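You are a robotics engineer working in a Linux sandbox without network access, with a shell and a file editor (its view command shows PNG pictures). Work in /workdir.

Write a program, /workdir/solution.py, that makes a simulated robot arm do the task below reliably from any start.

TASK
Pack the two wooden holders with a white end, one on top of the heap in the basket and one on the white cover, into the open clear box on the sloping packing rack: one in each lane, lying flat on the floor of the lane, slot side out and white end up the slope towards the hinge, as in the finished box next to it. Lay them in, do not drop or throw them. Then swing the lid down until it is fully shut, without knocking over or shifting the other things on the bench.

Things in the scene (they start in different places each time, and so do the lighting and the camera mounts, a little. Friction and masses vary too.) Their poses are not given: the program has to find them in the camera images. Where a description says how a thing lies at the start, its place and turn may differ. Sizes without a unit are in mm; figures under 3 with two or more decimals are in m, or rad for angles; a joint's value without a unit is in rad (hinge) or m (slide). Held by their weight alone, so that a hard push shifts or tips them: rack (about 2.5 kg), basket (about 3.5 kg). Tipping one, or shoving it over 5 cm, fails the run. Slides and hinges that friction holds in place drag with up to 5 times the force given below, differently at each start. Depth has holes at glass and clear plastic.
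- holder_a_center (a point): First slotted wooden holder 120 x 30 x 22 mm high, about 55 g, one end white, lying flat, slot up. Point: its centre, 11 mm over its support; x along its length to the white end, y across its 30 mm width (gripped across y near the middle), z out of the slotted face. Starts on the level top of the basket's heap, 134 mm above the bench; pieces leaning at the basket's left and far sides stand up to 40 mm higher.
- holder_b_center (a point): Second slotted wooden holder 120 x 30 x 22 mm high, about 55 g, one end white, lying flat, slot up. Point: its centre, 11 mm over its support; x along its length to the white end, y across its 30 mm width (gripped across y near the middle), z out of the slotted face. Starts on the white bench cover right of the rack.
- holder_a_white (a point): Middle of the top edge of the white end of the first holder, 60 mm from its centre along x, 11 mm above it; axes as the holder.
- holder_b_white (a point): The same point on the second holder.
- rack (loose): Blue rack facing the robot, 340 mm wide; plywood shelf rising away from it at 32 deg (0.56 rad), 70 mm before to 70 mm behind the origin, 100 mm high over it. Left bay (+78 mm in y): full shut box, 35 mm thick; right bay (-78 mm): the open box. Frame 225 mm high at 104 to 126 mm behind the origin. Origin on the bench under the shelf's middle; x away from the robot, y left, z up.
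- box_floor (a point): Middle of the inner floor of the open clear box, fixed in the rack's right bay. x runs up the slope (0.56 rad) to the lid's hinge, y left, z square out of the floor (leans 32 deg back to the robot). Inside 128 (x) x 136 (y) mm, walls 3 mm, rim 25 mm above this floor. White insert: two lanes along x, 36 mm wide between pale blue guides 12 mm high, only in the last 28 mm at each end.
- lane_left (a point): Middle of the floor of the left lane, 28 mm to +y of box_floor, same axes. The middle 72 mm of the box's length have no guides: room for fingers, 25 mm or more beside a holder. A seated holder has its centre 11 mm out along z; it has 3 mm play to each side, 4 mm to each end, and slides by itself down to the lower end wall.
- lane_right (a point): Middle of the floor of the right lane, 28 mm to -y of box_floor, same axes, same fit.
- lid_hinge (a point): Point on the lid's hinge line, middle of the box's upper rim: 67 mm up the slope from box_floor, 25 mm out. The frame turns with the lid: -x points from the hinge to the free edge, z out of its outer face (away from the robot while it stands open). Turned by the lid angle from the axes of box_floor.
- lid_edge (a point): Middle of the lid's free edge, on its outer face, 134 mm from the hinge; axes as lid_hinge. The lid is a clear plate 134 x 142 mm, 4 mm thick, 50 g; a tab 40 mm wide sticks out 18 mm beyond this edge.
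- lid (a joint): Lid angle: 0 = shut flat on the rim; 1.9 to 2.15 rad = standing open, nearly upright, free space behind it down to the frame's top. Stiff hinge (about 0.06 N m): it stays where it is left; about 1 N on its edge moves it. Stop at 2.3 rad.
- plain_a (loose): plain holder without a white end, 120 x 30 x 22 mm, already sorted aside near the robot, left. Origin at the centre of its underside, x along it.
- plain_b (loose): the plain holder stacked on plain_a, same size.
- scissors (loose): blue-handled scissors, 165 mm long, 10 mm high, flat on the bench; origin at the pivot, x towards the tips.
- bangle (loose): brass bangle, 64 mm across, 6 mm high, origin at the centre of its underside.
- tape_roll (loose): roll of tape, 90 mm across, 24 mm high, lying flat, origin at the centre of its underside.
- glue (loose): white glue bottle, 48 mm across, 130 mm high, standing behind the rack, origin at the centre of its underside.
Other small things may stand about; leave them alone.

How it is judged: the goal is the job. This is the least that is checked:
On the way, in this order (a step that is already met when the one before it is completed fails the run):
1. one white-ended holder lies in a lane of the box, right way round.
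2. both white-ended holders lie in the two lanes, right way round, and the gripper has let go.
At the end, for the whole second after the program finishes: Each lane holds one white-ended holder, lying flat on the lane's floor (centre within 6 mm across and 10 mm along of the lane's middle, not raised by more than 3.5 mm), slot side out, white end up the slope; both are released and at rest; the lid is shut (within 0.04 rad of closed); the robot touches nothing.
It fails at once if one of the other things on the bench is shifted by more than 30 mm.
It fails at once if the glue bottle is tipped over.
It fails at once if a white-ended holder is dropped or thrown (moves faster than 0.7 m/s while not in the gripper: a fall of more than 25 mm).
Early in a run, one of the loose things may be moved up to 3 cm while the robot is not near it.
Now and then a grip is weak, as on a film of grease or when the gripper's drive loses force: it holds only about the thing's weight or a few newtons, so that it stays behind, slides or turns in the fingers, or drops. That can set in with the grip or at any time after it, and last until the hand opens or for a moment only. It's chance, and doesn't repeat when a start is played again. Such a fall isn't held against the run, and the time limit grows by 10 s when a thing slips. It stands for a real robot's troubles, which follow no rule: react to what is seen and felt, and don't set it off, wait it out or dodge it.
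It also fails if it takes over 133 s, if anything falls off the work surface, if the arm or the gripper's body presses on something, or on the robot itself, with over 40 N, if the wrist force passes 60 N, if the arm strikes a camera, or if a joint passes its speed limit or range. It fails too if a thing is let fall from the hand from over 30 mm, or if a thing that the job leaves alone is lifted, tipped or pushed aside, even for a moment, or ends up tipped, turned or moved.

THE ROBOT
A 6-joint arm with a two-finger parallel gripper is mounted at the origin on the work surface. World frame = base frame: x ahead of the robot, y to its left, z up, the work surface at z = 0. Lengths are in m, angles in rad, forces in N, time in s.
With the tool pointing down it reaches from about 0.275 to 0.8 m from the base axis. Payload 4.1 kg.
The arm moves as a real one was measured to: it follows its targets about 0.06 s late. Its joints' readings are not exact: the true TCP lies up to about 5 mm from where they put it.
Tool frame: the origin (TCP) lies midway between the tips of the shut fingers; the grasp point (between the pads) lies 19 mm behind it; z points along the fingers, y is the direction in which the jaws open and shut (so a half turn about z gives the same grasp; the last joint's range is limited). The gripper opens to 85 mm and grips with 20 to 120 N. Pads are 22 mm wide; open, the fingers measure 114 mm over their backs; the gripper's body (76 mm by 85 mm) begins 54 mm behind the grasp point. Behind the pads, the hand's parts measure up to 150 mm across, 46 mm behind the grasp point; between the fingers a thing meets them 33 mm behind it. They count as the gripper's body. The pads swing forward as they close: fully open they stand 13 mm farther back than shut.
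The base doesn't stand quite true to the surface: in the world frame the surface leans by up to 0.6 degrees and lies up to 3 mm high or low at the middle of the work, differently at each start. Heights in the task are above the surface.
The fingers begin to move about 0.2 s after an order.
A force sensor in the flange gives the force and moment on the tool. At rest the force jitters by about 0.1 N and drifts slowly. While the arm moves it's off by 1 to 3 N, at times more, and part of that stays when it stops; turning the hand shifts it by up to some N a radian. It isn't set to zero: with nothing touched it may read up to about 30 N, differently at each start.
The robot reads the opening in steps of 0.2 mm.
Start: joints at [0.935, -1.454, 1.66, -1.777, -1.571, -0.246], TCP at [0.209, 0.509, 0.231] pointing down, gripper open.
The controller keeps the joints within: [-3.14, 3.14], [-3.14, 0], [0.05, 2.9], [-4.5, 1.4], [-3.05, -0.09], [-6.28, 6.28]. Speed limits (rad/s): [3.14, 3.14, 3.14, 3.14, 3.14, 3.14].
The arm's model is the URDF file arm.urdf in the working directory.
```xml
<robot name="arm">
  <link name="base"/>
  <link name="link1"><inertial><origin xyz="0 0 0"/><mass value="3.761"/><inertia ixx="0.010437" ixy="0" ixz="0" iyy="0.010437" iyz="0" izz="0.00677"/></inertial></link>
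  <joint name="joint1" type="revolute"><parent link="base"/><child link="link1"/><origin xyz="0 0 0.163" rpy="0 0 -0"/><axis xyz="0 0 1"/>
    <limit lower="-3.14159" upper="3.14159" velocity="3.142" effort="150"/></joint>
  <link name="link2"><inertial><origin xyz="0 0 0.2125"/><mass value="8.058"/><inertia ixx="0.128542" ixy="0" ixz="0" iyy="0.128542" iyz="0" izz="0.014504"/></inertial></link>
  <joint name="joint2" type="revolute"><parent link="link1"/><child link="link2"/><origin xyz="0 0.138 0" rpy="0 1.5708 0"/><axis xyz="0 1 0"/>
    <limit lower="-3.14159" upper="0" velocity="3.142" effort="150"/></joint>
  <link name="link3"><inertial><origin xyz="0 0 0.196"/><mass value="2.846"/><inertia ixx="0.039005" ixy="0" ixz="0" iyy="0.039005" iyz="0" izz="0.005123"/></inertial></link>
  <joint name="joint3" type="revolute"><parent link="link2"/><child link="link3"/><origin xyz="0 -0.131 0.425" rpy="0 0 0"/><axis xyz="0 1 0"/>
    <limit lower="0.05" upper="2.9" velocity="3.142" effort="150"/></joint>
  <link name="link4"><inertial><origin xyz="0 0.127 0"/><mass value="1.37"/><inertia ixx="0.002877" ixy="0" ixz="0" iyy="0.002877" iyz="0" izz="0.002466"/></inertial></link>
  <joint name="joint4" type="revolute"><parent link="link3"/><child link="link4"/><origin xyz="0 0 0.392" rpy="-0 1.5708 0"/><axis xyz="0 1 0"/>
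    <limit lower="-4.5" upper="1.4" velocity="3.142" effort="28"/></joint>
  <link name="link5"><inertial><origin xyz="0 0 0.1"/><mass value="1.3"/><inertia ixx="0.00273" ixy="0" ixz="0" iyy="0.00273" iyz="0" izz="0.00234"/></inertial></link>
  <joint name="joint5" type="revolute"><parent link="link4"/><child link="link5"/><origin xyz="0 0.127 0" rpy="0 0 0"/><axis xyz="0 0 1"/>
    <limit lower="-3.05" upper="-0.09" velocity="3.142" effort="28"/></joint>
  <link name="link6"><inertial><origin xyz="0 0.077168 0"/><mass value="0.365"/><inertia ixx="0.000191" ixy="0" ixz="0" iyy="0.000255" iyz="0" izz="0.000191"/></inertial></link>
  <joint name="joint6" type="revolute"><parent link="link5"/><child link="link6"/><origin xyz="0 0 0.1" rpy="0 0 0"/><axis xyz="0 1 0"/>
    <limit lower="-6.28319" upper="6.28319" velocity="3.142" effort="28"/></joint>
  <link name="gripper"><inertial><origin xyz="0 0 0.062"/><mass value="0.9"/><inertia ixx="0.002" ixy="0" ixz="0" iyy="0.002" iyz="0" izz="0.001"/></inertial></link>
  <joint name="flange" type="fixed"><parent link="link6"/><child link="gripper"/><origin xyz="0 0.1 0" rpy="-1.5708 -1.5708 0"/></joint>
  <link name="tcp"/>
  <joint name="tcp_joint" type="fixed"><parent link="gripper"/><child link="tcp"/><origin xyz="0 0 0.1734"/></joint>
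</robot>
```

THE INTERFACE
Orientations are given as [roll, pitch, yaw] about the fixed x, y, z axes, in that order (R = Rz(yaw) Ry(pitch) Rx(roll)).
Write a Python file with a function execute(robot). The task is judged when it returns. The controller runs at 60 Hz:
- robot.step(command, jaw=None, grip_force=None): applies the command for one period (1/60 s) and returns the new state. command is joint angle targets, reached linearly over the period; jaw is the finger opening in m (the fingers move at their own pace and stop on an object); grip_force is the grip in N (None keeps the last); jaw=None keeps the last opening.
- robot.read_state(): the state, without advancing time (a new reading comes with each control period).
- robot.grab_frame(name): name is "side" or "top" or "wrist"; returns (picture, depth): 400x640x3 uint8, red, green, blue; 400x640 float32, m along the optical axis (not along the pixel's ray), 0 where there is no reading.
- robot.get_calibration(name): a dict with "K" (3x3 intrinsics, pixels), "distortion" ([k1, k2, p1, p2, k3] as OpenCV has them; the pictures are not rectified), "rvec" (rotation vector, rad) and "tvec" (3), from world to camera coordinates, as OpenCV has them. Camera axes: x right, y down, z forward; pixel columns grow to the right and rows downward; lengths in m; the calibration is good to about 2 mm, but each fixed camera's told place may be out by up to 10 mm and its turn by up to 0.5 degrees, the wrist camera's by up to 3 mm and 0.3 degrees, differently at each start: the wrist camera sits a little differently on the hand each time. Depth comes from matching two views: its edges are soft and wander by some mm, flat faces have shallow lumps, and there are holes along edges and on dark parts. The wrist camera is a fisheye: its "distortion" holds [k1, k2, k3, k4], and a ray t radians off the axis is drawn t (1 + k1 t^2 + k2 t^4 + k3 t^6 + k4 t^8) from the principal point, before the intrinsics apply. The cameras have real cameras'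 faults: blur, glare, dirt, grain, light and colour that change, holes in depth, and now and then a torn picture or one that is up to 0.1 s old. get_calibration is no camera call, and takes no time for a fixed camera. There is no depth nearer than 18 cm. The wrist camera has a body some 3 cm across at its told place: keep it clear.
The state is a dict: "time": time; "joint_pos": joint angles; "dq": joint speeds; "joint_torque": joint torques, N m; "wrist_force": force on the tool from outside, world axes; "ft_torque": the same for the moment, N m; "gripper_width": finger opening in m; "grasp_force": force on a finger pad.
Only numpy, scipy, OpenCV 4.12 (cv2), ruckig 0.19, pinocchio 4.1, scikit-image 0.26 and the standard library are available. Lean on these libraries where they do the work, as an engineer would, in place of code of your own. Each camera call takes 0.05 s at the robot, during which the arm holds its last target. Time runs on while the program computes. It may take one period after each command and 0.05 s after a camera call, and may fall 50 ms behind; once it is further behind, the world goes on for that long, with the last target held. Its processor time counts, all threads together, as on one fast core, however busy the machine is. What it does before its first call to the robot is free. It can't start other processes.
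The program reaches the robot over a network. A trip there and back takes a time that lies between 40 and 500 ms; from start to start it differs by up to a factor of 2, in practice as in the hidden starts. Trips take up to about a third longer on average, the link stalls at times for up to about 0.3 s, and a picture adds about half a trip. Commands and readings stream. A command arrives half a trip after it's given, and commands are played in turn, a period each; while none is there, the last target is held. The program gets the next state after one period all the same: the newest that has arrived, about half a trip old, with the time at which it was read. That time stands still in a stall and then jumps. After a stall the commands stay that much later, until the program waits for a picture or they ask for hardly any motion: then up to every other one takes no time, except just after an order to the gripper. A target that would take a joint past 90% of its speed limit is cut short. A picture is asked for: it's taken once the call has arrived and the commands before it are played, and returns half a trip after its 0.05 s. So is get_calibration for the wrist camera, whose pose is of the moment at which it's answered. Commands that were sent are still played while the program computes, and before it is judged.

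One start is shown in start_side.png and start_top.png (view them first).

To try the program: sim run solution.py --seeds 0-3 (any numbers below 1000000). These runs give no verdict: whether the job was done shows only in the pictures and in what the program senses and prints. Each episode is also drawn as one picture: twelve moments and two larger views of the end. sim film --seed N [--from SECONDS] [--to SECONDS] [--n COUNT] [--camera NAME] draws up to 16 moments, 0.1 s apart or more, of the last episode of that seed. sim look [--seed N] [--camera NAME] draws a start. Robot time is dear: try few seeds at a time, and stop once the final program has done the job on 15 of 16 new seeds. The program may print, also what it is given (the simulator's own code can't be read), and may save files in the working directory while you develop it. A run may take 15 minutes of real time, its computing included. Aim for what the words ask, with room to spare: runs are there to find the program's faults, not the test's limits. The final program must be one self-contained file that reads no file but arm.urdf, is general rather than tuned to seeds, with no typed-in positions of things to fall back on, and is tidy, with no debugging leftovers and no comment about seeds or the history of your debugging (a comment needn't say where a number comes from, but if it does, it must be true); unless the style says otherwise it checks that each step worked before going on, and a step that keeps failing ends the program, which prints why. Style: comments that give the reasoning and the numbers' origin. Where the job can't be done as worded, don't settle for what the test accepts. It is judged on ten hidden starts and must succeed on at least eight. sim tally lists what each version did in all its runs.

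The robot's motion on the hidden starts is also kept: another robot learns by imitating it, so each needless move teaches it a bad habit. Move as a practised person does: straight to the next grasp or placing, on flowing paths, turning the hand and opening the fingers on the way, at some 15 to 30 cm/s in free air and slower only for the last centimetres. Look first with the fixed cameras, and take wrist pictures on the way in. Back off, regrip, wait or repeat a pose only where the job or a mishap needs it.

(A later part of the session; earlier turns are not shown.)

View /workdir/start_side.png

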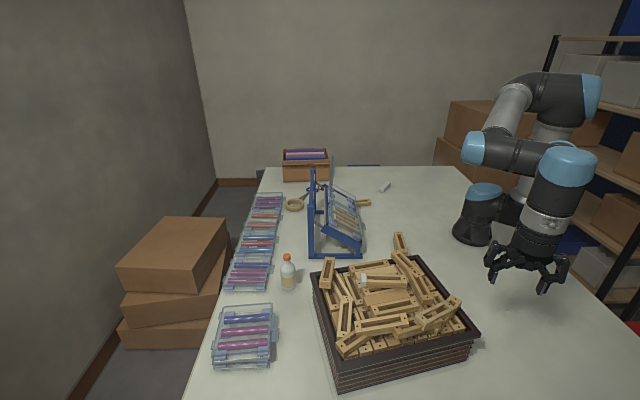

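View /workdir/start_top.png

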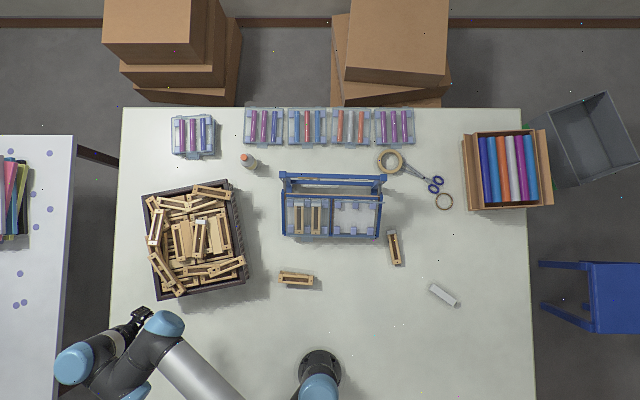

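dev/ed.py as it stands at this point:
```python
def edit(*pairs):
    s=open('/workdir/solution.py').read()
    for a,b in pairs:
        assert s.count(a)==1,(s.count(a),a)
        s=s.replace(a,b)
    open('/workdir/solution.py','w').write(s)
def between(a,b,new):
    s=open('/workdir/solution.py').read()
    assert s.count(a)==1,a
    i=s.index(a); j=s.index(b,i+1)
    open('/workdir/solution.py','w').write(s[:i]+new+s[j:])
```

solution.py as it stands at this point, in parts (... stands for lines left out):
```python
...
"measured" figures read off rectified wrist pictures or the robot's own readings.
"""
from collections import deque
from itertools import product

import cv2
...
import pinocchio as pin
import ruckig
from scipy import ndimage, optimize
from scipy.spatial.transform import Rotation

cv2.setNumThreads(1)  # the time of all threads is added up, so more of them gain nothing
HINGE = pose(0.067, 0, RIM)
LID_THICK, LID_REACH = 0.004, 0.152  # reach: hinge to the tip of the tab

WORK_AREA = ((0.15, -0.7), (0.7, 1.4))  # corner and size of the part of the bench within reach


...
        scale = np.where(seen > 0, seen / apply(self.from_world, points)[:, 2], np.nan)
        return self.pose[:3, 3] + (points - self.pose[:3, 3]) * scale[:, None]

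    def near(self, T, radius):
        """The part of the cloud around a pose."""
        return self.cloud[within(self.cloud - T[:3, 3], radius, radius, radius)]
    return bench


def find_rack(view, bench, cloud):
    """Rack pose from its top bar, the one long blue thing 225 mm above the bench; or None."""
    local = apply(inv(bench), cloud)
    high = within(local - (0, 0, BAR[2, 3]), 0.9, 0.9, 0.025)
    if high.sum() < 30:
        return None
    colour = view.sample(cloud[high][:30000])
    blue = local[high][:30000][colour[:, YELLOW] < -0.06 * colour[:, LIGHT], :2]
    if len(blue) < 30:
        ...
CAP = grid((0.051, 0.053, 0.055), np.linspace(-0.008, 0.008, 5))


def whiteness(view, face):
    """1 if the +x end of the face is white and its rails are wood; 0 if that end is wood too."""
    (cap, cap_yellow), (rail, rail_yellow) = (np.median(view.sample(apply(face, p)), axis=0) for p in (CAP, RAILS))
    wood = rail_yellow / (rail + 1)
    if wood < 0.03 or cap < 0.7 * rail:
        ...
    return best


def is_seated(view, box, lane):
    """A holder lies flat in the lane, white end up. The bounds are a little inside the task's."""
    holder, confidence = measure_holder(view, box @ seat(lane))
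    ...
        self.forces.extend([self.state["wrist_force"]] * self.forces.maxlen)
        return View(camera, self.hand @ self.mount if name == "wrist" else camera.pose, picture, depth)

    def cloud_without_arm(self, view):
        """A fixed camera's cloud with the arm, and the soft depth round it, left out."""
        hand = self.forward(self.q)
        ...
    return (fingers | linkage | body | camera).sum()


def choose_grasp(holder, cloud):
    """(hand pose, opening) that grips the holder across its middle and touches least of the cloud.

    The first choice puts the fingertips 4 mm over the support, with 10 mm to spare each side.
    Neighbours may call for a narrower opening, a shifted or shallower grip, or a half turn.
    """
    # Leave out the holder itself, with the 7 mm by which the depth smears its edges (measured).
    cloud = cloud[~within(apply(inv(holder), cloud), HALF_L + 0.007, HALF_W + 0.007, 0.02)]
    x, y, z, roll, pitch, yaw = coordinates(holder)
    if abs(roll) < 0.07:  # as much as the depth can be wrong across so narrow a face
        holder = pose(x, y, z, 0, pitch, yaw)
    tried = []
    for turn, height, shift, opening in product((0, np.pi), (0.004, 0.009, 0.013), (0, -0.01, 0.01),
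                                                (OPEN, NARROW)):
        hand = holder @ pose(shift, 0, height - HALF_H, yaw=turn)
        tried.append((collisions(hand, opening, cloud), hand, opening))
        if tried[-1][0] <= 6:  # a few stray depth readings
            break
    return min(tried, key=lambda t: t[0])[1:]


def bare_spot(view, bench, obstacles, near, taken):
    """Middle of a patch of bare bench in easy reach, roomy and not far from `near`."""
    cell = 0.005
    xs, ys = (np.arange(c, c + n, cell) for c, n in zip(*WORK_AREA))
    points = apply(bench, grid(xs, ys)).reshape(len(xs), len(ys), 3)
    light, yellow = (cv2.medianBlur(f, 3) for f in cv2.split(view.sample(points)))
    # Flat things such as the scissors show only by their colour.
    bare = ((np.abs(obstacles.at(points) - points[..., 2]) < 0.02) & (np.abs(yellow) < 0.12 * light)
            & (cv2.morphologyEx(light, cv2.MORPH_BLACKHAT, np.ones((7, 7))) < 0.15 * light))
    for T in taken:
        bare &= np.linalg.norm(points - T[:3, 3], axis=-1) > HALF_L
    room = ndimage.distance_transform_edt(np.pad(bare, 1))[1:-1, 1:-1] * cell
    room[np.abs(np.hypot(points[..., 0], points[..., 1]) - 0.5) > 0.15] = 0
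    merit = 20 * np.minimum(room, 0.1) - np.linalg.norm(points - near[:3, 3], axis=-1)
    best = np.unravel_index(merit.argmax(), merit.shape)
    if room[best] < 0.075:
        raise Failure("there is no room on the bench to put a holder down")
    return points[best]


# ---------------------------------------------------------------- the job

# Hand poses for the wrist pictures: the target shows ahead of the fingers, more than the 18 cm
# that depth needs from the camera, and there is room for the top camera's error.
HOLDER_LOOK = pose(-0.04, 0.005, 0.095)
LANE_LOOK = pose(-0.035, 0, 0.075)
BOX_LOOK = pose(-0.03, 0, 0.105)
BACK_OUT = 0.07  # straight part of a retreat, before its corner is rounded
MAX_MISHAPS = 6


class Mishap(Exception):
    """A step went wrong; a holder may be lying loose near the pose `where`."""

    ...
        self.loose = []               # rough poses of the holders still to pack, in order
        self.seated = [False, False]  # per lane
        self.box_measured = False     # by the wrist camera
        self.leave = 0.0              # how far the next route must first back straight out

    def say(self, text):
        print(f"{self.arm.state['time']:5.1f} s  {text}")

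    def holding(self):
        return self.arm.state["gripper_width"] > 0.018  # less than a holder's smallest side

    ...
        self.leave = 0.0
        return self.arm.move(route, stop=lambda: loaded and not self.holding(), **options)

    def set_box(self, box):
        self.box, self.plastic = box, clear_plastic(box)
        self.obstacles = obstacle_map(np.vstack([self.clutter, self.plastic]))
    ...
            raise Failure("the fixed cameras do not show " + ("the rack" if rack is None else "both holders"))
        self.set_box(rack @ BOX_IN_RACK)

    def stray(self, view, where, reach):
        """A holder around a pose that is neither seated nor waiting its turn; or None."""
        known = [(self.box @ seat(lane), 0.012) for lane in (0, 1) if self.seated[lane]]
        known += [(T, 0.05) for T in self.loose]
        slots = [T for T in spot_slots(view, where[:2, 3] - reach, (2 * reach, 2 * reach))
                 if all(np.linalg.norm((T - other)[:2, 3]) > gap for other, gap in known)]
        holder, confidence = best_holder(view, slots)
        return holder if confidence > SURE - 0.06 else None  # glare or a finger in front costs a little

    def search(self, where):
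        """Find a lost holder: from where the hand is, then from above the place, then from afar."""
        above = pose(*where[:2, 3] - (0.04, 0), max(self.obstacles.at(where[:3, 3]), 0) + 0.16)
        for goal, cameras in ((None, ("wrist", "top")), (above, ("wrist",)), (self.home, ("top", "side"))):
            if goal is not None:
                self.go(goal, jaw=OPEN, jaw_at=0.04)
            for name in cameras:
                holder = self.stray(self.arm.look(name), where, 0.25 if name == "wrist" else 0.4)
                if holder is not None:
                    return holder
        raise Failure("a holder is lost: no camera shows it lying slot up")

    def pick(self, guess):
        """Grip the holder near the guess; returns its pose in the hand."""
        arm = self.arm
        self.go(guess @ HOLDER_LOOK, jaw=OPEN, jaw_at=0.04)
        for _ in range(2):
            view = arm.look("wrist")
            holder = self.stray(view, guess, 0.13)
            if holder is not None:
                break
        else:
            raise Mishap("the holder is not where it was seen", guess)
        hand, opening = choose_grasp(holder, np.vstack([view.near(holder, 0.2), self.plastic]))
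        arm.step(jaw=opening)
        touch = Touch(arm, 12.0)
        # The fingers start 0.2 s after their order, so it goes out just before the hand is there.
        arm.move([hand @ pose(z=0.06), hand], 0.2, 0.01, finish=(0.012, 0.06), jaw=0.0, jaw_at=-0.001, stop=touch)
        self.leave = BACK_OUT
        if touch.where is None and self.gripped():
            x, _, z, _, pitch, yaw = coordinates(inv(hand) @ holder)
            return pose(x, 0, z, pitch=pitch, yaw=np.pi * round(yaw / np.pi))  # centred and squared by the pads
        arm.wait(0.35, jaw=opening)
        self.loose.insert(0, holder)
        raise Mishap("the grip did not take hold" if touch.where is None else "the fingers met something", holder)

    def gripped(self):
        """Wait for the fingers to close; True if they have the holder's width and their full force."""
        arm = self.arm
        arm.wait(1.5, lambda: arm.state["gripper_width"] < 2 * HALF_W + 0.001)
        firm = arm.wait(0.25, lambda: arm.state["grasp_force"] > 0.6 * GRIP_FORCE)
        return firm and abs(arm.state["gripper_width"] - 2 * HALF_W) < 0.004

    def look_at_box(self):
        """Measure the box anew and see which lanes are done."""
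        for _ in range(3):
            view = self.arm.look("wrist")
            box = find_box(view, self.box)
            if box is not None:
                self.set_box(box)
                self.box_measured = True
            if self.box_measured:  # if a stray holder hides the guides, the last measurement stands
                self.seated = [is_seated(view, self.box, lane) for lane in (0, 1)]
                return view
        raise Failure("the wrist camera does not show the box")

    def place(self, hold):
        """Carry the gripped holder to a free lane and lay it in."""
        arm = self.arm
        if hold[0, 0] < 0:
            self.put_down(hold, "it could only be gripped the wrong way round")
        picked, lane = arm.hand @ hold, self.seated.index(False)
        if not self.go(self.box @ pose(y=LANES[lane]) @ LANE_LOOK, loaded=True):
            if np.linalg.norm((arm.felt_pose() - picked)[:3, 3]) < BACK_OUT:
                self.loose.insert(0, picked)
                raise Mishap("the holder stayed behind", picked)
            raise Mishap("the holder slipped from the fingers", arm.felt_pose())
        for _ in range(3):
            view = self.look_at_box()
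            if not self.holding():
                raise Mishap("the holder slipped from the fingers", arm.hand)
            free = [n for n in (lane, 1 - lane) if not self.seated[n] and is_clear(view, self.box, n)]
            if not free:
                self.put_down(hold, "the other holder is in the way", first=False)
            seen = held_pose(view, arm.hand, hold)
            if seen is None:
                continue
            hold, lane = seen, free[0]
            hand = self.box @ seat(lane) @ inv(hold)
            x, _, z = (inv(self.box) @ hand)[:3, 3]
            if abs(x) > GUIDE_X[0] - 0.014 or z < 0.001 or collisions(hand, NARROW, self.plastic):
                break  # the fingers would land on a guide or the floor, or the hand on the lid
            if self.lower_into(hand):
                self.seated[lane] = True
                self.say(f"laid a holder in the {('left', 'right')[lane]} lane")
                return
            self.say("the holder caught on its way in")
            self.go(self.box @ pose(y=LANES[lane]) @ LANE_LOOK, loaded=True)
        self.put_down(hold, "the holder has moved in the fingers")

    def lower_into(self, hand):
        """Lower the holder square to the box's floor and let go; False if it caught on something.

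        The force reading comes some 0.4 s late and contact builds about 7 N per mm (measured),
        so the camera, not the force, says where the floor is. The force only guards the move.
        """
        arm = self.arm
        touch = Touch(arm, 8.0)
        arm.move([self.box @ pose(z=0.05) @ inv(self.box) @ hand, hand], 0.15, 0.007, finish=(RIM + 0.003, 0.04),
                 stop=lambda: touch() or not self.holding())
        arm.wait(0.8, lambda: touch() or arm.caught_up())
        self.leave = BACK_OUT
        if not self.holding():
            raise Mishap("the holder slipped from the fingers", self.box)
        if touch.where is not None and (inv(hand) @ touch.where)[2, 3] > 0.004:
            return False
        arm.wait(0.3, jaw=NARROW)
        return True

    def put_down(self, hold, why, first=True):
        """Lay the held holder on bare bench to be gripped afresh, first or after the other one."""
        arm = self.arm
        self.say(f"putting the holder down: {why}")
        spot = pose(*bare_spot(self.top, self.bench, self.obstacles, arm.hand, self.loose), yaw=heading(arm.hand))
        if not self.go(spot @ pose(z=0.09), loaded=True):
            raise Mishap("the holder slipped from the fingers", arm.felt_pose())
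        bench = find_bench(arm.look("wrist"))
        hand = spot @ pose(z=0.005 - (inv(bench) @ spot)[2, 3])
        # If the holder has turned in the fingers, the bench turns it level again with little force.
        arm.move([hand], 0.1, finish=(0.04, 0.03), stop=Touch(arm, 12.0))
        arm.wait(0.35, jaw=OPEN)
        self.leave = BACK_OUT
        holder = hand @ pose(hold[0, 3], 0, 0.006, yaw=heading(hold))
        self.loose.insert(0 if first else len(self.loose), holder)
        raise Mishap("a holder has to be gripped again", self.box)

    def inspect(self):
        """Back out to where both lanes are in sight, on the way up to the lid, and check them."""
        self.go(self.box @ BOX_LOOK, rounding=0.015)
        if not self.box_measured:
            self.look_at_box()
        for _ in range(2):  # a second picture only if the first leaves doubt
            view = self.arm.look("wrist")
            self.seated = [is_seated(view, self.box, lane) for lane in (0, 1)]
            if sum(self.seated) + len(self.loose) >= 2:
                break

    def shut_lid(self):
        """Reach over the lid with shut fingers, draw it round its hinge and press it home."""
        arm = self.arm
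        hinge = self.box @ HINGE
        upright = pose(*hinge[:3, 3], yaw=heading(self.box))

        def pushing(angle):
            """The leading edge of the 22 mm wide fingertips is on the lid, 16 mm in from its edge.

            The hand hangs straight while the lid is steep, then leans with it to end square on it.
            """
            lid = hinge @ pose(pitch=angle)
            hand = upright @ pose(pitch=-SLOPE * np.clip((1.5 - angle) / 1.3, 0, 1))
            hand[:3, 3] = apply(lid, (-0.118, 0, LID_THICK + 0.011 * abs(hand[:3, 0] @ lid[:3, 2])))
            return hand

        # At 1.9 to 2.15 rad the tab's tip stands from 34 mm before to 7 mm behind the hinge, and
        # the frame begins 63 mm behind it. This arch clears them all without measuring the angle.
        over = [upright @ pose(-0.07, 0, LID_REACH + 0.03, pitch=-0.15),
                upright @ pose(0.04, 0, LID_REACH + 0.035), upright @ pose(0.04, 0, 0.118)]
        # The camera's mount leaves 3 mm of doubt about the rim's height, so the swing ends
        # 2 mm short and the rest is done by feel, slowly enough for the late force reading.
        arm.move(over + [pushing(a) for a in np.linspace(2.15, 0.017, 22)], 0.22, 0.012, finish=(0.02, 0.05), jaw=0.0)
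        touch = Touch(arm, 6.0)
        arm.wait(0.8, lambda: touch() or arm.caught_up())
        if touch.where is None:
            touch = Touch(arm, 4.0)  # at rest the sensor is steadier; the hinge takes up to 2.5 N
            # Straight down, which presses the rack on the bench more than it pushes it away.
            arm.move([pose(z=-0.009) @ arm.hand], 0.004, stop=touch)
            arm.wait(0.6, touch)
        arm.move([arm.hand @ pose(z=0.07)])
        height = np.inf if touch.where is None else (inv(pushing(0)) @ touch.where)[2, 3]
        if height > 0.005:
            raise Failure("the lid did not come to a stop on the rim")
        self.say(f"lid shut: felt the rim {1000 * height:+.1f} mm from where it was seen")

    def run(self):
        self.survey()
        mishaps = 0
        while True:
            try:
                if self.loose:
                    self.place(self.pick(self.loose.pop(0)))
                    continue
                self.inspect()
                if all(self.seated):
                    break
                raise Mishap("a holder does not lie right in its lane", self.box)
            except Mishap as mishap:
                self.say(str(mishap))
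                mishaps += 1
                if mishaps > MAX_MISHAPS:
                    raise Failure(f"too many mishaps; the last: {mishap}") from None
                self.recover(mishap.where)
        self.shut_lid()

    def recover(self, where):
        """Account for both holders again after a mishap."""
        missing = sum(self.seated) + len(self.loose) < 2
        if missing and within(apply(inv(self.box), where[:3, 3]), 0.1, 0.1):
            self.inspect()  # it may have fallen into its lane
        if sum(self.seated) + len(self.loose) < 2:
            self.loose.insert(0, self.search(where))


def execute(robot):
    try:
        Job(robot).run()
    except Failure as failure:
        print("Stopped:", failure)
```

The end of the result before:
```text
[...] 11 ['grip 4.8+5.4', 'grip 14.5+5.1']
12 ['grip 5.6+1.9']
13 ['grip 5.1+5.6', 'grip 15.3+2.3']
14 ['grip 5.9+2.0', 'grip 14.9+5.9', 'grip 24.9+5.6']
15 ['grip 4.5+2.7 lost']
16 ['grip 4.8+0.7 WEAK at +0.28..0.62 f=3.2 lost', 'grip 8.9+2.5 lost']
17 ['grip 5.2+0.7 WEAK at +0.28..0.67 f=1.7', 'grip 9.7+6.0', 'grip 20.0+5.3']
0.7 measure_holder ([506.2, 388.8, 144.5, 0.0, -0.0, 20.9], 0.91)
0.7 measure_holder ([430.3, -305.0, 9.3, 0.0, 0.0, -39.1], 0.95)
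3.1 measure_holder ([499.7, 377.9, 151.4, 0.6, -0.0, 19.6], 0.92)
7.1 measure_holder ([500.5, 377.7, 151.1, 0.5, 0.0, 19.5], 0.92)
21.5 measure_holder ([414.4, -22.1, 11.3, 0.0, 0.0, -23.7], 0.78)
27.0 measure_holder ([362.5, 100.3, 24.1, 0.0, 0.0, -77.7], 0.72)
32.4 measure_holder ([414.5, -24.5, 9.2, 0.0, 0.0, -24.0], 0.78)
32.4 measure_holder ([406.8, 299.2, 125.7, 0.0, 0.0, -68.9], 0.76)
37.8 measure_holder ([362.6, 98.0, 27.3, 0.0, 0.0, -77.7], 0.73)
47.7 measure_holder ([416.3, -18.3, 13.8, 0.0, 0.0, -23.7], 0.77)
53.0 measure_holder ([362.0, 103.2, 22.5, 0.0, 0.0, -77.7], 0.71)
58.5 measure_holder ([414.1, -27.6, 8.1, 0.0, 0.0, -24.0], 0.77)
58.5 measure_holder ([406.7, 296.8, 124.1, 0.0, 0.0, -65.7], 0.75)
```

```bash
cd /workdir; cp solution.py dev/v1.py; python3 - <<'E'
import sys; sys.path.insert(0,'dev')
from ed import *
edit(("from scipy.spatial.transform","from scipy.spatial import cKDTree\nfrom scipy.spatial.transform"),
('''    def near(self, T, radius):''','''    def colours(self, points):
        """Features at many cloud points (more than cv2.remap takes in a column)."""
        u, v = np.clip(np.round(self.pixels(points)).astype(int), 0, (639, 399)).T
        return self.features[v, u].T

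    def near(self, T, radius):'''),
('''    high = within(local - (0, 0, BAR[2, 3]), 0.9, 0.9, 0.025)
    if high.sum() < 30:
        return None
    colour = view.sample(cloud[high][:30000])
    blue = local[high][:30000][colour[:, YELLOW] < -0.06 * colour[:, LIGHT], :2]
''','''    high = within(local - (0, 0, BAR[2, 3]), 0.9, 0.9, 0.025)
    light, yellow = view.colours(cloud[high])
    blue = local[high][yellow < -0.06 * light, :2]
'''),
('''def is_seated(''','''def fit_face(face, cloud):
    """Centre a face on the cloud's points in its plane; None unless they have a holder's outline."""
    for half_x, half_y in ((0.075, 0.02), (0.07, 0.021), (0.068, 0.02)):
        face = fit_plane(face, cloud[within(apply(inv(face), cloud), half_x, half_y)], (0.006, 0.003))
        if face is None:
            return None
        local = apply(inv(face), cloud)
        x, y = local[within(local, half_x, half_y, 0.003), :2].T
        slope = np.polyfit(x, y, 1)[0]
        low, high = np.percentile([x, y - slope * x], (2, 98), axis=1)
        face = face @ pose(*(low + high) / 2, yaw=np.arctan(slope))
    length, width = high - low  # the percentiles and the soft edges take a few mm off each
    return face if 0.1 < length < 0.125 and 0.014 < width < 0.034 else None


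def holders_by_cap(view, cloud):
    """Yields (pose, slot up?) of holders lying any way up in a wrist view, z out of the top face.

    A cap is a white patch that lies level with wood next to it. From there the holder is the
    direction in which a strip of wood runs on with nothing as high on either flank.
    """
    light, yellow = view.colours(cloud)
    is_wood = yellow > 0.12 * light
    wood = cloud[is_wood]
    white = (np.abs(yellow) < 0.08 * light) & (cloud[:, 2] > 0.014)
    if len(wood) < 100:
        return
    distance, nearest = cKDTree(wood).query(cloud[white])
    caps = cloud[white][(distance < 0.012) & (light[white] > 0.8 * light[is_wood][nearest])]
    for _ in range(10):
        if len(caps) < 8:
            return
        patch = max(cKDTree(caps).query_ball_point(caps[::3], 0.014), key=len)
        cap = pose(*np.median(caps[patch], axis=0))
        caps = caps[np.linalg.norm(caps - cap[:3, 3], axis=1) > 0.02]
        close = np.linalg.norm(cloud - cap[:3, 3], axis=1) < 0.135
        around, wooden = cloud[close], is_wood[close]

        def support(face):
            local = apply(inv(face), around[::3])
            strip = within(local, 0.045, 0.013, 0.005)
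            flanks = within(local, 0.045, 0.03, 0.007) & (np.abs(local[:, 1]) > 0.019)
            return (strip & wooden[::3]).sum() - flanks.sum()

        face = max((cap @ pose(pitch=pitch, yaw=yaw) @ pose(-0.053)
                    for yaw in np.arange(-np.pi, np.pi, 0.1) for pitch in np.linspace(-0.6, 0.6, 11)), key=support)
        face = fit_face(face, around)
        if face is not None and whiteness(view, face, RAILS * (1, 0.6, 1)) > 0.6:
            middle = apply(inv(face), view.surface(apply(face, grid(np.linspace(-0.03, 0.03, 21), 0.0))))
            yield face @ inv(TOP_FACE), np.sum(middle[:, 2] < -0.004) > 10


def new_wood(before, now, bench):
    """Where the most wood lies on the bench that did not lie there before; or None."""
    points = bench_grid(bench)
    was, wood = (f[..., YELLOW] > 0.15 * f[..., LIGHT] for f in (before.sample(points), now.sample(points)))
    labels, count = ndimage.label(ndimage.binary_opening(wood & ~ndimage.binary_dilation(was, iterations=2)))
    if not count:
        return None
    return pose(*points[labels == np.bincount(labels.ravel())[1:].argmax() + 1].mean(0))


def is_seated('''),
("def whiteness(view, face):","def whiteness(view, face, rails=RAILS):"),("for p in (CAP, RAILS))","for p in (CAP, rails))"),
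('''def find_rack(''','''def bench_grid(bench):
    """Points on the bench all over the work area, 5 mm apart, as a 2-D array."""
    xs, ys = (np.arange(corner, corner + size, 0.005) for corner, size in zip(*WORK_AREA))
    return apply(bench, grid(xs, ys)).reshape(len(xs), len(ys), 3)


def find_rack('''),
('''    def cloud_without_arm(''','''    def has_room(self, hand, obstacles):
        """The pose is in reach, and the hand and the wrist's joints (about 60 mm in radius) are free."""
        if self.inverse(hand, self.q) is None:
            return False
        joints = np.array([self.data.oMi[n].translation for n in (4, 5, 6)] + [apply(hand, (0, 0, 0.19))])
        undersides = joints[:, None] + grid((-0.04, 0, 0.04), (-0.04, 0, 0.04), -0.065)
        points = np.vstack([apply(hand, HAND_POINTS[HAND_POINTS[:, 2] > 0]), *undersides])
        return (np.maximum(obstacles.at(points), 0) + 0.01 < points[:, 2]).all()

    def cloud_without_arm('''),
("WORK_AREA = ((0.15, -0.7), (0.7, 1.4))","WORK_AREA = ((0.05, -0.7), (0.8, 1.4))"),
)
between('def choose_grasp','class Mishap','''def choose_grasp(holder, cloud):
    """(hand pose, opening) that grips the holder across its middle and keeps clear of the cloud.

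    The first choice puts the fingertips 4 mm over the support, with 10 mm to spare each side.
    Neighbours may call for a narrower, shifted or shallower grip; a holder that has fallen
    into a corner also for a turned or leaning hand, from which it must be gripped again.
    """
    # Leave out the holder itself, with the 7 mm by which the depth smears its edges (measured).
    cloud = cloud[~within(apply(inv(holder), cloud), HALF_L + 0.007, HALF_W + 0.007, 0.025)]
    x, y, z, roll, pitch, yaw = coordinates(holder)
    if abs(roll) < 0.07:  # as much as the depth can be wrong across so narrow a face
        holder = pose(x, y, z, 0, pitch, yaw)
    heights, openings = (0.004, 0.009, 0.013), (OPEN, NARROW)
    plain = product([0], [0], heights, (0, -0.01, 0.01), openings)
    awkward = product((0, -0.5, 0.5), (0, np.pi), heights, (0, -0.02, 0.02, -0.035, 0.035), openings)
    tried = []
    for lean, turn, height, shift, opening in chain(plain, awkward):
        hand = holder @ pose(shift, 0, height - HALF_H + 0.011 * abs(np.sin(lean)), pitch=lean, yaw=turn)
        tried.append((collisions(hand, opening, cloud), hand, opening))
        if tried[-1][0] <= 6:  # a few stray depth readings
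            break
    hits, hand, opening = min(tried, key=lambda t: t[0])
    if hits > 40:
        raise Failure("there is no room for the fingers beside the holder")
    return hand, opening


def bare_spots(view, bench, obstacles, taken):
    """Points in easy reach with bare bench all round: half a holder and the top camera's error."""
    points = bench_grid(bench)
    light, yellow = (cv2.medianBlur(f, 3) for f in cv2.split(view.sample(points)))
    # Flat things such as the scissors show only by their colour.
    bare = ((np.abs(obstacles.at(points) - points[..., 2]) < 0.02) & (np.abs(yellow) < 0.12 * light)
            & (cv2.morphologyEx(light, cv2.MORPH_BLACKHAT, np.ones((7, 7))) < 0.15 * light))
    for T in taken:
        bare &= np.linalg.norm(points - T[:3, 3], axis=-1) > HALF_L
    roomy = ndimage.distance_transform_edt(np.pad(bare, 1), 0.005)[1:-1, 1:-1] > HALF_L + 0.025
    roomy &= np.abs(np.hypot(points[..., 0], points[..., 1]) - 0.5) < 0.15
    return points[::6, ::6][roomy[::6, ::6]]


# ---------------------------------------------------------------- the job

# Hand poses for the wrist pictures: the target shows ahead of the fingers, more than the 18 cm
# that depth needs from the camera, and there is room for the top camera's error.
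HOLDER_LOOK = pose(-0.04, 0.005, 0.095)
LANE_LOOK = pose(-0.035, 0, 0.075)
BOX_LOOK = pose(-0.03, 0, 0.105)
BACK_OUT = 0.07  # straight part of a retreat, before its corner is rounded
MAX_MISHAPS = 7


''')
edit(("from itertools import product","from itertools import chain, product"))
between('    def stray(','    def shut_lid','''    def stray(self, view, where, reach):
        """(pose, slot up?) of a holder around a pose that is neither seated nor waiting its turn."""
        known = [(self.box @ seat(lane), 0.012) for lane in (0, 1) if self.seated[lane]]
        known += [(T, 0.04) for T in self.loose]

        def is_new(T):
            return all(np.linalg.norm((T - other)[:2, 3]) > gap for other, gap in known)

        slots = spot_slots(view, where[:2, 3] - reach, (2 * reach, 2 * reach))
        holder, confidence = best_holder(view, list(filter(is_new, slots)))
        if confidence > SURE:
            return holder, True
        cloud = view.cloud[within(view.cloud - where[:3, 3], reach, reach) & (view.cloud[:, 2] > -0.02)]
        return next((found for found in holders_by_cap(view, cloud) if is_new(found[0])), None)

    def look_round(self, where):
        """Look for a stray holder from high enough over a place to see some 20 cm round it."""
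        xy = where[:2, 3] - (0.09, 0)  # the camera is 71 mm ahead of the hand
        xy *= max(1, 0.3 / np.linalg.norm(xy))
        self.go(pose(*xy, max(self.obstacles.at(xy) + 0.1, 0.2)), jaw=OPEN, jaw_at=0.04)
        return self.stray(self.arm.look("wrist"), where, 0.3)

    def recover(self, where):
        """Account for both holders again: look in the box, round the place, then from the top."""
        def missing():
            return sum(self.seated) + len(self.loose) < 2

        found = None
        if missing() and within(apply(inv(self.box), where[:3, 3]), 0.08, 0.08, 0.06):
            view = self.inspect()
            found = missing() and self.stray(view, self.box, 0.15)
        if not missing():
            return
        found = found or self.look_round(where)
        if not found:
            self.go(self.home)
            where = new_wood(self.top, self.arm.look("top"), self.bench)
            found = where is not None and self.look_round(where)
        if not found:
            raise Failure("a holder is lost: no camera shows it")
        self.loose.insert(0, found[0])

    def pack(self, guess):
        """Take the holder near the guess to a lane, or else lay it ready for that."""
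        self.go(guess @ HOLDER_LOOK, jaw=OPEN, jaw_at=0.04)
        for _ in range(2):
            view = self.arm.look("wrist")
            found = self.stray(view, guess, 0.13)
            if found:
                break
        else:
            raise Mishap("the holder is not where it was seen", guess)
        holder, slot_up = found
        hand, opening = choose_grasp(holder, np.vstack([view.near(holder, 0.2), self.plastic]))
        self.grip(hand, opening, holder)
        x, _, z, _, pitch, yaw = coordinates(inv(hand) @ holder)
        hold = pose(x, 0, z, pitch=pitch, yaw=np.pi * round(yaw / np.pi))  # centred and squared by the pads
        if not slot_up:
            self.turn_over(hold)
        elif self.fits_lane(hold, 0):
            self.place(hold)
        else:
            self.put_down(hold, "it could not be gripped in a way that fits the box")

    def grip(self, hand, opening, holder, via=()):
        """Come down along the fingers to a hand pose and close them on the holder."""
        arm = self.arm
        arm.step(jaw=opening)
        # Turning the hand shifts the force reading, so only an approach without a turn is guarded.
        touch = Touch(arm, np.inf if via else 12.0)
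        # The fingers start 0.2 s after their order, so it goes out just before the hand is there.
        arm.move([*via, hand @ pose(z=0.06), hand], 0.2, 0.01, finish=(0.012, 0.06), jaw=0.0, jaw_at=-0.001,
                 stop=touch)
        self.leave = BACK_OUT
        if touch.where is None:
            arm.wait(1.5, lambda: arm.state["gripper_width"] < 2 * HALF_W + 0.001)
            if arm.wait(0.3, self.firm) and self.holding() and arm.state["gripper_width"] < 2 * HALF_W + 0.003:
                return
        self.release(opening)
        self.loose.insert(0, holder)
        raise Mishap("the grip did not take hold" if touch.where is None else "the fingers met something", holder)

    def release(self, opening=OPEN):
        self.arm.wait(0.2 + 0.1, jaw=opening)  # the fingers' delay, and their travel at 0.14 m/s (measured)
        self.leave = BACK_OUT

    def carry(self, goal, hold):
        """Take the holder to a hand pose. If the grip gives way as it lifts, leave it where it lay."""
        arm = self.arm
        start, lifting = arm.hand, self.leave > 0

        def just_lifted():
            return lifting and np.linalg.norm((arm.hand - start)[:3, 3]) < BACK_OUT

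        if self.go(goal, loaded=True, stop=lambda: not self.holding() or just_lifted() and not self.firm()):
            return
        lost_at = arm.felt_pose()
        if np.linalg.norm((lost_at - start)[:3, 3]) > BACK_OUT:
            raise Mishap("the holder slipped from the fingers", lost_at)
        arm.wait(0.8, arm.caught_up)
        if self.holding():
            arm.move([start], 0.05, stop=Touch(arm, 8.0))
            self.release()
        self.leave = 0.04
        self.loose.insert(0, start @ hold)
        raise Mishap("the grip was too weak to lift the holder", start)

    def look_at_box(self):
        """Measure the box anew and see which lanes are done."""
        for _ in range(3):
            view = self.arm.look("wrist")
            box = find_box(view, self.box)
            if box is not None:
                self.set_box(box)
                self.box_measured = True
            if self.box_measured:  # if a stray holder hides the guides, the last measurement stands
                self.seated = [is_seated(view, self.box, lane) for lane in (0, 1)]
                return view
        raise Failure("the wrist camera does not show the box")

    def fits_lane(self, hold, lane):
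        """So held, the holder can be seated with the fingers off guides and floor, the hand off the lid."""
        x, _, z, _, pitch, yaw = coordinates(seat(lane) @ inv(hold))
        return (abs(yaw) < 0.1 and abs(pitch) < 0.3 and abs(x) < GUIDE_X[0] - 0.014 and z > 0.011 * abs(pitch)
                and not collisions(self.box @ seat(lane) @ inv(hold), NARROW, self.plastic))

    def place(self, hold):
        """Carry the gripped holder to a free lane and lay it in."""
        arm = self.arm
        lane = self.seated.index(False)
        self.carry(self.box @ pose(y=LANES[lane]) @ LANE_LOOK, hold)
        for _ in range(3):
            view = self.look_at_box()
            self.check_hold(arm.hand)
            free = [n for n in (lane, 1 - lane) if not self.seated[n] and is_clear(view, self.box, n)]
            if not free:
                self.put_down(hold, "the other holder is in the way")
                raise Mishap("a holder does not lie right in its lane", self.box)
            seen = held_pose(view, arm.hand, hold)
            if seen is None:
                continue
            hold, lane = seen, free[0]
            if not self.fits_lane(hold, lane):
                break
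            if self.lower_into(self.box @ seat(lane) @ inv(hold)):
                self.seated[lane] = True
                self.say(f"laid a holder in the {('left', 'right')[lane]} lane")
                return
            self.say("the holder caught on its way in")
            self.go(self.box @ pose(y=LANES[lane]) @ LANE_LOOK, loaded=True)
        self.put_down(hold, "it has moved in the fingers")

    def check_hold(self, where):
        if not self.holding():
            raise Mishap("the holder slipped from the fingers", where)

    def lower_into(self, hand):
        """Lower the holder square to the box's floor and let go; False if it caught on something.

        The force reading comes some 0.4 s late and contact builds about 7 N per mm (measured),
        so the camera, not the force, says where the floor is. The force only guards the move.
        """
        arm = self.arm
        touch = Touch(arm, 8.0)
        arm.move([self.box @ pose(z=0.05) @ inv(self.box) @ hand, hand], 0.15, 0.007, finish=(RIM + 0.003, 0.04),
                 stop=lambda: touch() or not self.holding())
        if touch.where is None:
            arm.wait(0.8, lambda: touch() or arm.caught_up())
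        self.leave = BACK_OUT
        self.check_hold(self.box)
        if touch.where is not None and (inv(hand) @ touch.where)[2, 3] > 0.004:
            return False
        self.release(NARROW)
        return True

    def feel_down(self, depth, speed):
        """Creep straight down until something is felt; returns the hand pose at which it was, or None.

        Straight down presses what is touched on the bench, rather than pushing it away.
        """
        arm = self.arm
        touch = Touch(arm, 6.0)
        arm.wait(0.8, lambda: touch() or arm.caught_up())
        if touch.where is None:
            touch = Touch(arm, 4.0)  # at rest the sensor is steadier; the lid's hinge takes up to 2.5 N
            arm.move([pose(z=-depth) @ arm.hand], speed, stop=touch)
            arm.wait(0.6, touch)
        return touch.where

    def set_on_bench(self, hand, via=()):
        """Bring the holder down on the bench, which it should meet near this hand pose, and let go."""
        arm = self.arm
        arm.move([*via, pose(z=0.04) @ hand], 0.2, 0.015)
        # If it has turned in the fingers, the bench turns it level again with little force.
        arm.move([pose(z=0.006) @ hand], 0.04, stop=Touch(arm, 12.0))
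        self.check_hold(hand)
        contact = self.feel_down(0.012, 0.006)
        if contact is not None:
            arm.move([contact], 0.03)
        self.release()

    def lay_aside(self, hold, variants=((),)):
        """Lay the held holder on the nearest bare bench with room for the hand.

        Each variant is a list of further hand poses, relative to the place, and one of them must
        have room too. Returns the place (on the bench, x along the holder) and that variant.
        """
        arm = self.arm
        hold = hold @ pose(yaw=np.pi * (hold[0, 0] < 0))  # either end may lead
        laying = pose(z=HALF_H) @ inv(hold)
        spots = bare_spots(self.top, self.bench, self.obstacles, self.loose)
        spots = spots[np.argsort(np.linalg.norm(spots - arm.hand[:3, 3], axis=1))]
        for spot, yaw, variant in product(spots, np.pi / 8 * np.array([0, 1, -1, 2, -2, 3, -3, 4, -4]), variants):
            place = pose(*spot, yaw=yaw)
            if all(arm.has_room(place @ T, self.obstacles) for T in (*variant, laying)):
                break
        else:
            raise Failure("there is no room on the bench to put a holder down")
        self.carry(pose(z=0.09) @ place @ laying, hold)
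        place[2, 3] -= (inv(find_bench(arm.look("wrist"))) @ place)[2, 3]
        self.set_on_bench(place @ laying)
        return place, variant

    def put_down(self, hold, why):
        """Lay the holder aside, to be gripped afresh."""
        self.note_mishap(f"putting the holder down: {why}")
        place, _ = self.lay_aside(hold)
        self.loose.insert(0, place @ pose(z=HALF_H, yaw=np.pi * (hold[0, 0] < 0)))

    def turn_over(self, hold):
        """Bring a holder that fell on its side or its back slot up again.

        Rolling it would put a finger under it. But a hand that leans 45 deg and swings over to
        the other side turns it a quarter about the jaws' axis: once to stand it on end, and once,
        gripped from the slot's side, to lay it down. One that lay on its side is also given a
        quarter turn about the vertical as it is stood up, to bring its slot into that swing.
        """
        arm = self.arm
        on_side = arm.state["gripper_width"] < HALF_H + HALF_W
        self.note_mishap(f"turning over a holder that lies on its {'side' if on_side else 'back'}")
        # Grips are 30 mm from the upper end, which then clears the palm, and 13 mm from the lower
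        # face, so that the leaning fingertips stay 5 mm off the bench.
        lying = {side: pose(0.03 * side, 0, 0.013, pitch=side * np.pi / 4) for side in (-1, 1)}
        standing = {side: pose(0.002 * side, 0, HALF_L + 0.03, pitch=side * np.pi / 4) for side in (-1, 1)}
        variants = [(pose(yaw=turn) @ standing[1], *lying.values(), *standing.values())
                    for turn in ((np.pi / 2, -np.pi / 2) if on_side else (0,))]
        place, (stand, *_) = self.lay_aside(hold @ pose(z=(HALF_H - HALF_W) * on_side), variants)

        self.grip(place @ lying[-1], OPEN, place @ TOP_FACE, via=[arm.hand @ pose(z=0.05)])
        self.set_on_bench(place @ stand, via=[pose(z=0.09) @ arm.hand])
        arm.move([arm.hand @ pose(z=0.08), place @ standing[1] @ pose(z=0.09)], 0.2, 0.015)
        view = arm.look("wrist")
        local = apply(inv(place), view.cloud)
        end = local[within(local - (0, 0, 2 * HALF_L), 0.04, 0.04, 0.004)]
        if len(end) < 20:
            raise Mishap("the holder did not stay on its end", place)
        upright = place @ pose(*np.median(end[:, :2], axis=0))
        facing = upright @ pose(z=HALF_L, pitch=np.pi / 2)
        slot_seen = max(measure_holder(view, facing @ pose(yaw=turn))[1] for turn in (0, np.pi)) > 0.65
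        side = 1 if slot_seen else -1

        self.grip(upright @ standing[side], OPEN, upright, via=[] if slot_seen else [upright @ pose(z=0.19)])
        self.set_on_bench(place @ lying[-side], via=[pose(z=0.02) @ arm.hand])
        self.loose.insert(0, place @ TOP_FACE)

    def inspect(self):
        """Back out to where both lanes are in sight, on the way up to the lid, and check them."""
        self.go(self.box @ BOX_LOOK, rounding=0.015)
        return self.look_at_box()

''')
between('''        touch = Touch(arm, 6.0)
        arm.wait(0.8, lambda: touch() or arm.caught_up())
        if touch.where is None:
            touch = Touch(arm, 4.0)  # at rest the sensor is steadier; the hinge''','def execute','''        contact = self.feel_down(0.009, 0.004)
        arm.move([arm.hand @ pose(z=0.07)])
        height = np.inf if contact is None else (inv(pushing(0)) @ contact)[2, 3]
        if height > 0.005:
            raise Failure("the lid did not come to a stop on the rim")
        self.say(f"lid shut: felt the rim {1000 * height:+.1f} mm from where it was seen")

    def run(self):
        self.survey()
        while True:
            try:
                while self.loose:
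                    self.pack(self.loose.pop(0))
                self.inspect()
                if all(self.seated):
                    break
                raise Mishap("a holder does not lie right in its lane", self.box)
            except Mishap as mishap:
                self.note_mishap(str(mishap))
                self.recover(mishap.where)
        self.shut_lid()


''')
between('    def holding(self):','    def set_box','''    def note_mishap(self, text):
        self.say(text)
        self.mishaps += 1
        if self.mishaps > MAX_MISHAPS:
            raise Failure(f"too many mishaps; the last: {text}")

    def holding(self):
        return self.arm.state["gripper_width"] > 0.018  # less than a holder's smallest side

    def firm(self):
        return self.arm.state["grasp_force"] > 0.4 * GRIP_FORCE

    def go(self, goal, loaded=False, **options):
        """Travel through free air."""
        route = plan_route(self.arm.hand, goal, self.obstacles, loaded, self.leave)
        self.leave = 0.0
        return self.arm.move(route, **options)

''')
edit(("        self.leave = 0.0              # how far","        self.mishaps = 0\n        self.leave = 0.0              # how far"))
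E
cat > dev/t9.py <<'E'
exec(open('dev/rp.py').read())
for r in map(int,sys.argv[1:]):
    d,V=load(r)
    for k,v in enumerate(V):
        if v is not None and v.name=='wrist' and k<12:
            t0=time.process_time(); c=v.cloud[within(v.cloud-v.pose[:3,3],.3,.3)&(v.cloud[:,2]>-.02)]
            print(r,k,round(v.t,1),[(fmt(h),bool(s)) for h,s in holders_by_cap(v,c)],round(time.process_time()-t0,2))
E
python3 dev/t9.py 12 13 14 15 16 9
```

```text
12 1 3.1 [([523.8, 367.6, 146.3, 0.6, -0.9, -24.3], True), ([670.1, 380.8, 103.6, 3.2, -1.9, 63.1], True)] 1.26
12 2 8.1 [] 0.66
12 4 10.6 [([407.6, 37.9, 20.1, -0.4, -0.8, -34.0], False)] 0.91
12 7 18.9 [([670.1, 337.8, 129.8, -0.8, 31.9, 60.7], False)] 0.93
12 8 19.7 [([672.1, 338.8, 128.8, -8.6, 32.2, 61.0], False)] 0.97
12 9 20.5 [([667.3, 332.2, 129.5, -2.2, 32.6, 58.3], False)] 0.92
12 11 24.1 [] 0.69
13 1 2.7 [([509.8, 376.3, 141.8, 1.0, -7.8, 2.7], True), ([509.1, 376.4, 137.1, 5.2, -0.8, 1.8], False)] 1.37
13 2 7.5 [] 0.88
13 3 13.0 [([416.6, -402.2, 10.9, 2.3, -7.6, 3.0], True)] 0.2
13 4 17.6 [([625.5, -12.2, 117.7, -0.2, -32.8, -5.4], True)] 0.84
13 5 20.4 [([625.6, -12.2, 117.6, -0.3, -32.8, -5.7], True)] 0.85
13 6 21.0 [([625.4, -11.9, 117.6, -0.0, -32.7, -5.4], True)] 0.81
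13 7 21.7 [([625.4, -11.9, 117.5, -0.3, -32.7, -5.3], True)] 0.85
13 9 24.6 [([447.7, -105.3, 14.0, -0.4, -1.4, -29.9], False), ([619.8, -11.3, 111.0, -1.4, -30.6, -3.7], True), ([530.5, 269.8, 107.7, 16.5, 15.9, -8.2], True)] 0.35
14 1 3.3 [([550.0, 384.3, 145.1, 1.3, -7.4, -3.4], True)] 1.03
14 2 8.5 [([525.2, -321.0, 7.0, -2.0, -4.2, 16.2], True)] 0.46
14 4 12.2 [([477.5, 150.2, 7.2, 3.4, -7.4, -27.5], True)] 1.18
14 5 17.3 [([523.9, -322.5, 9.2, 1.1, -0.3, 19.0], True)] 0.24
14 6 22.3 [([521.1, -323.8, 3.2, 1.4, -7.9, 20.4], False)] 0.2
14 7 26.9 [([535.6, -108.0, 112.3, 1.4, -32.1, 3.0], True), ([536.9, -114.1, 105.9, -1.2, -24.9, -3.4], False)] 0.58
14 8 31.1 [([540.5, -163.8, 112.0, 0.4, -32.2, 3.7], True), ([536.2, -107.7, 112.5, 1.1, -32.3, 3.2], True), ([540.5, -163.8, 112.0, 0.4, -32.2, 3.7], True), ([536.3, -107.8, 112.6, 1.3, -32.3, 2.9], True)] 0.94
15 1 2.3 [([441.8, 417.9, 145.7, 2.6, -7.3, 25.9], True)] 1.1
15 2 7.3 [([457.1, -296.4, 18.7, 3.0, -0.3, 55.5], False)] 0.29
15 3 8.7 [([460.1, -302.1, 15.8, -41.2, 1.0, 50.8], False)] 0.56
15 4 9.3 [] 0.37
15 5 9.9 [([453.2, -298.1, 18.2, -0.1, -0.3, 57.1], True)] 0.35
15 7 12.0 [([440.7, -162.4, 18.6, -2.5, -0.1, -35.5], False)] 0.4
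15 10 19.8 [([596.3, 333.0, 14.0, -21.2, 24.1, -154.6], True), ([600.2, 338.1, 5.5, 50.9, 7.8, 12.3], True)] 0.45
15 11 20.4 [([596.8, 331.1, 21.6, -4.3, 29.0, -152.5], True)] 0.51
16 1 2.6 [([508.1, 380.5, 146.2, 2.3, -7.6, 21.1], True)] 1.02
16 2 6.6 [([508.3, 380.1, 146.0, 1.4, -7.6, 20.6], True)] 0.77
16 3 11.4 [] 0.91
16 4 12.1 [] 0.84
16 5 13.6 [] 0.6
16 6 14.2 [] 0.61
16 7 14.8 [] 0.67
16 9 17.0 [([418.8, -33.9, 23.5, 0.7, -0.1, -21.7], False)] 0.56
9 1 2.8 [([503.2, 371.8, 146.2, 2.8, -7.4, 21.5], True), ([417.3, 531.4, 155.5, 0.0, -12.7, 20.8], True), ([339.4, 529.8, 120.9, 0.3, 17.9, 98.7], False)] 1.02
9 2 8.0 [] 0.54
9 3 13.1 [] 0.41
9 4 17.4 [([599.6, -121.3, 117.5, 0.1, -31.9, -2.1], True)] 0.88
9 5 21.7 [([600.5, -120.9, 117.7, -0.1, -31.9, -2.2], True), ([597.7, -177.0, 117.5, -0.2, -31.9, -2.2], True)] 0.96
```

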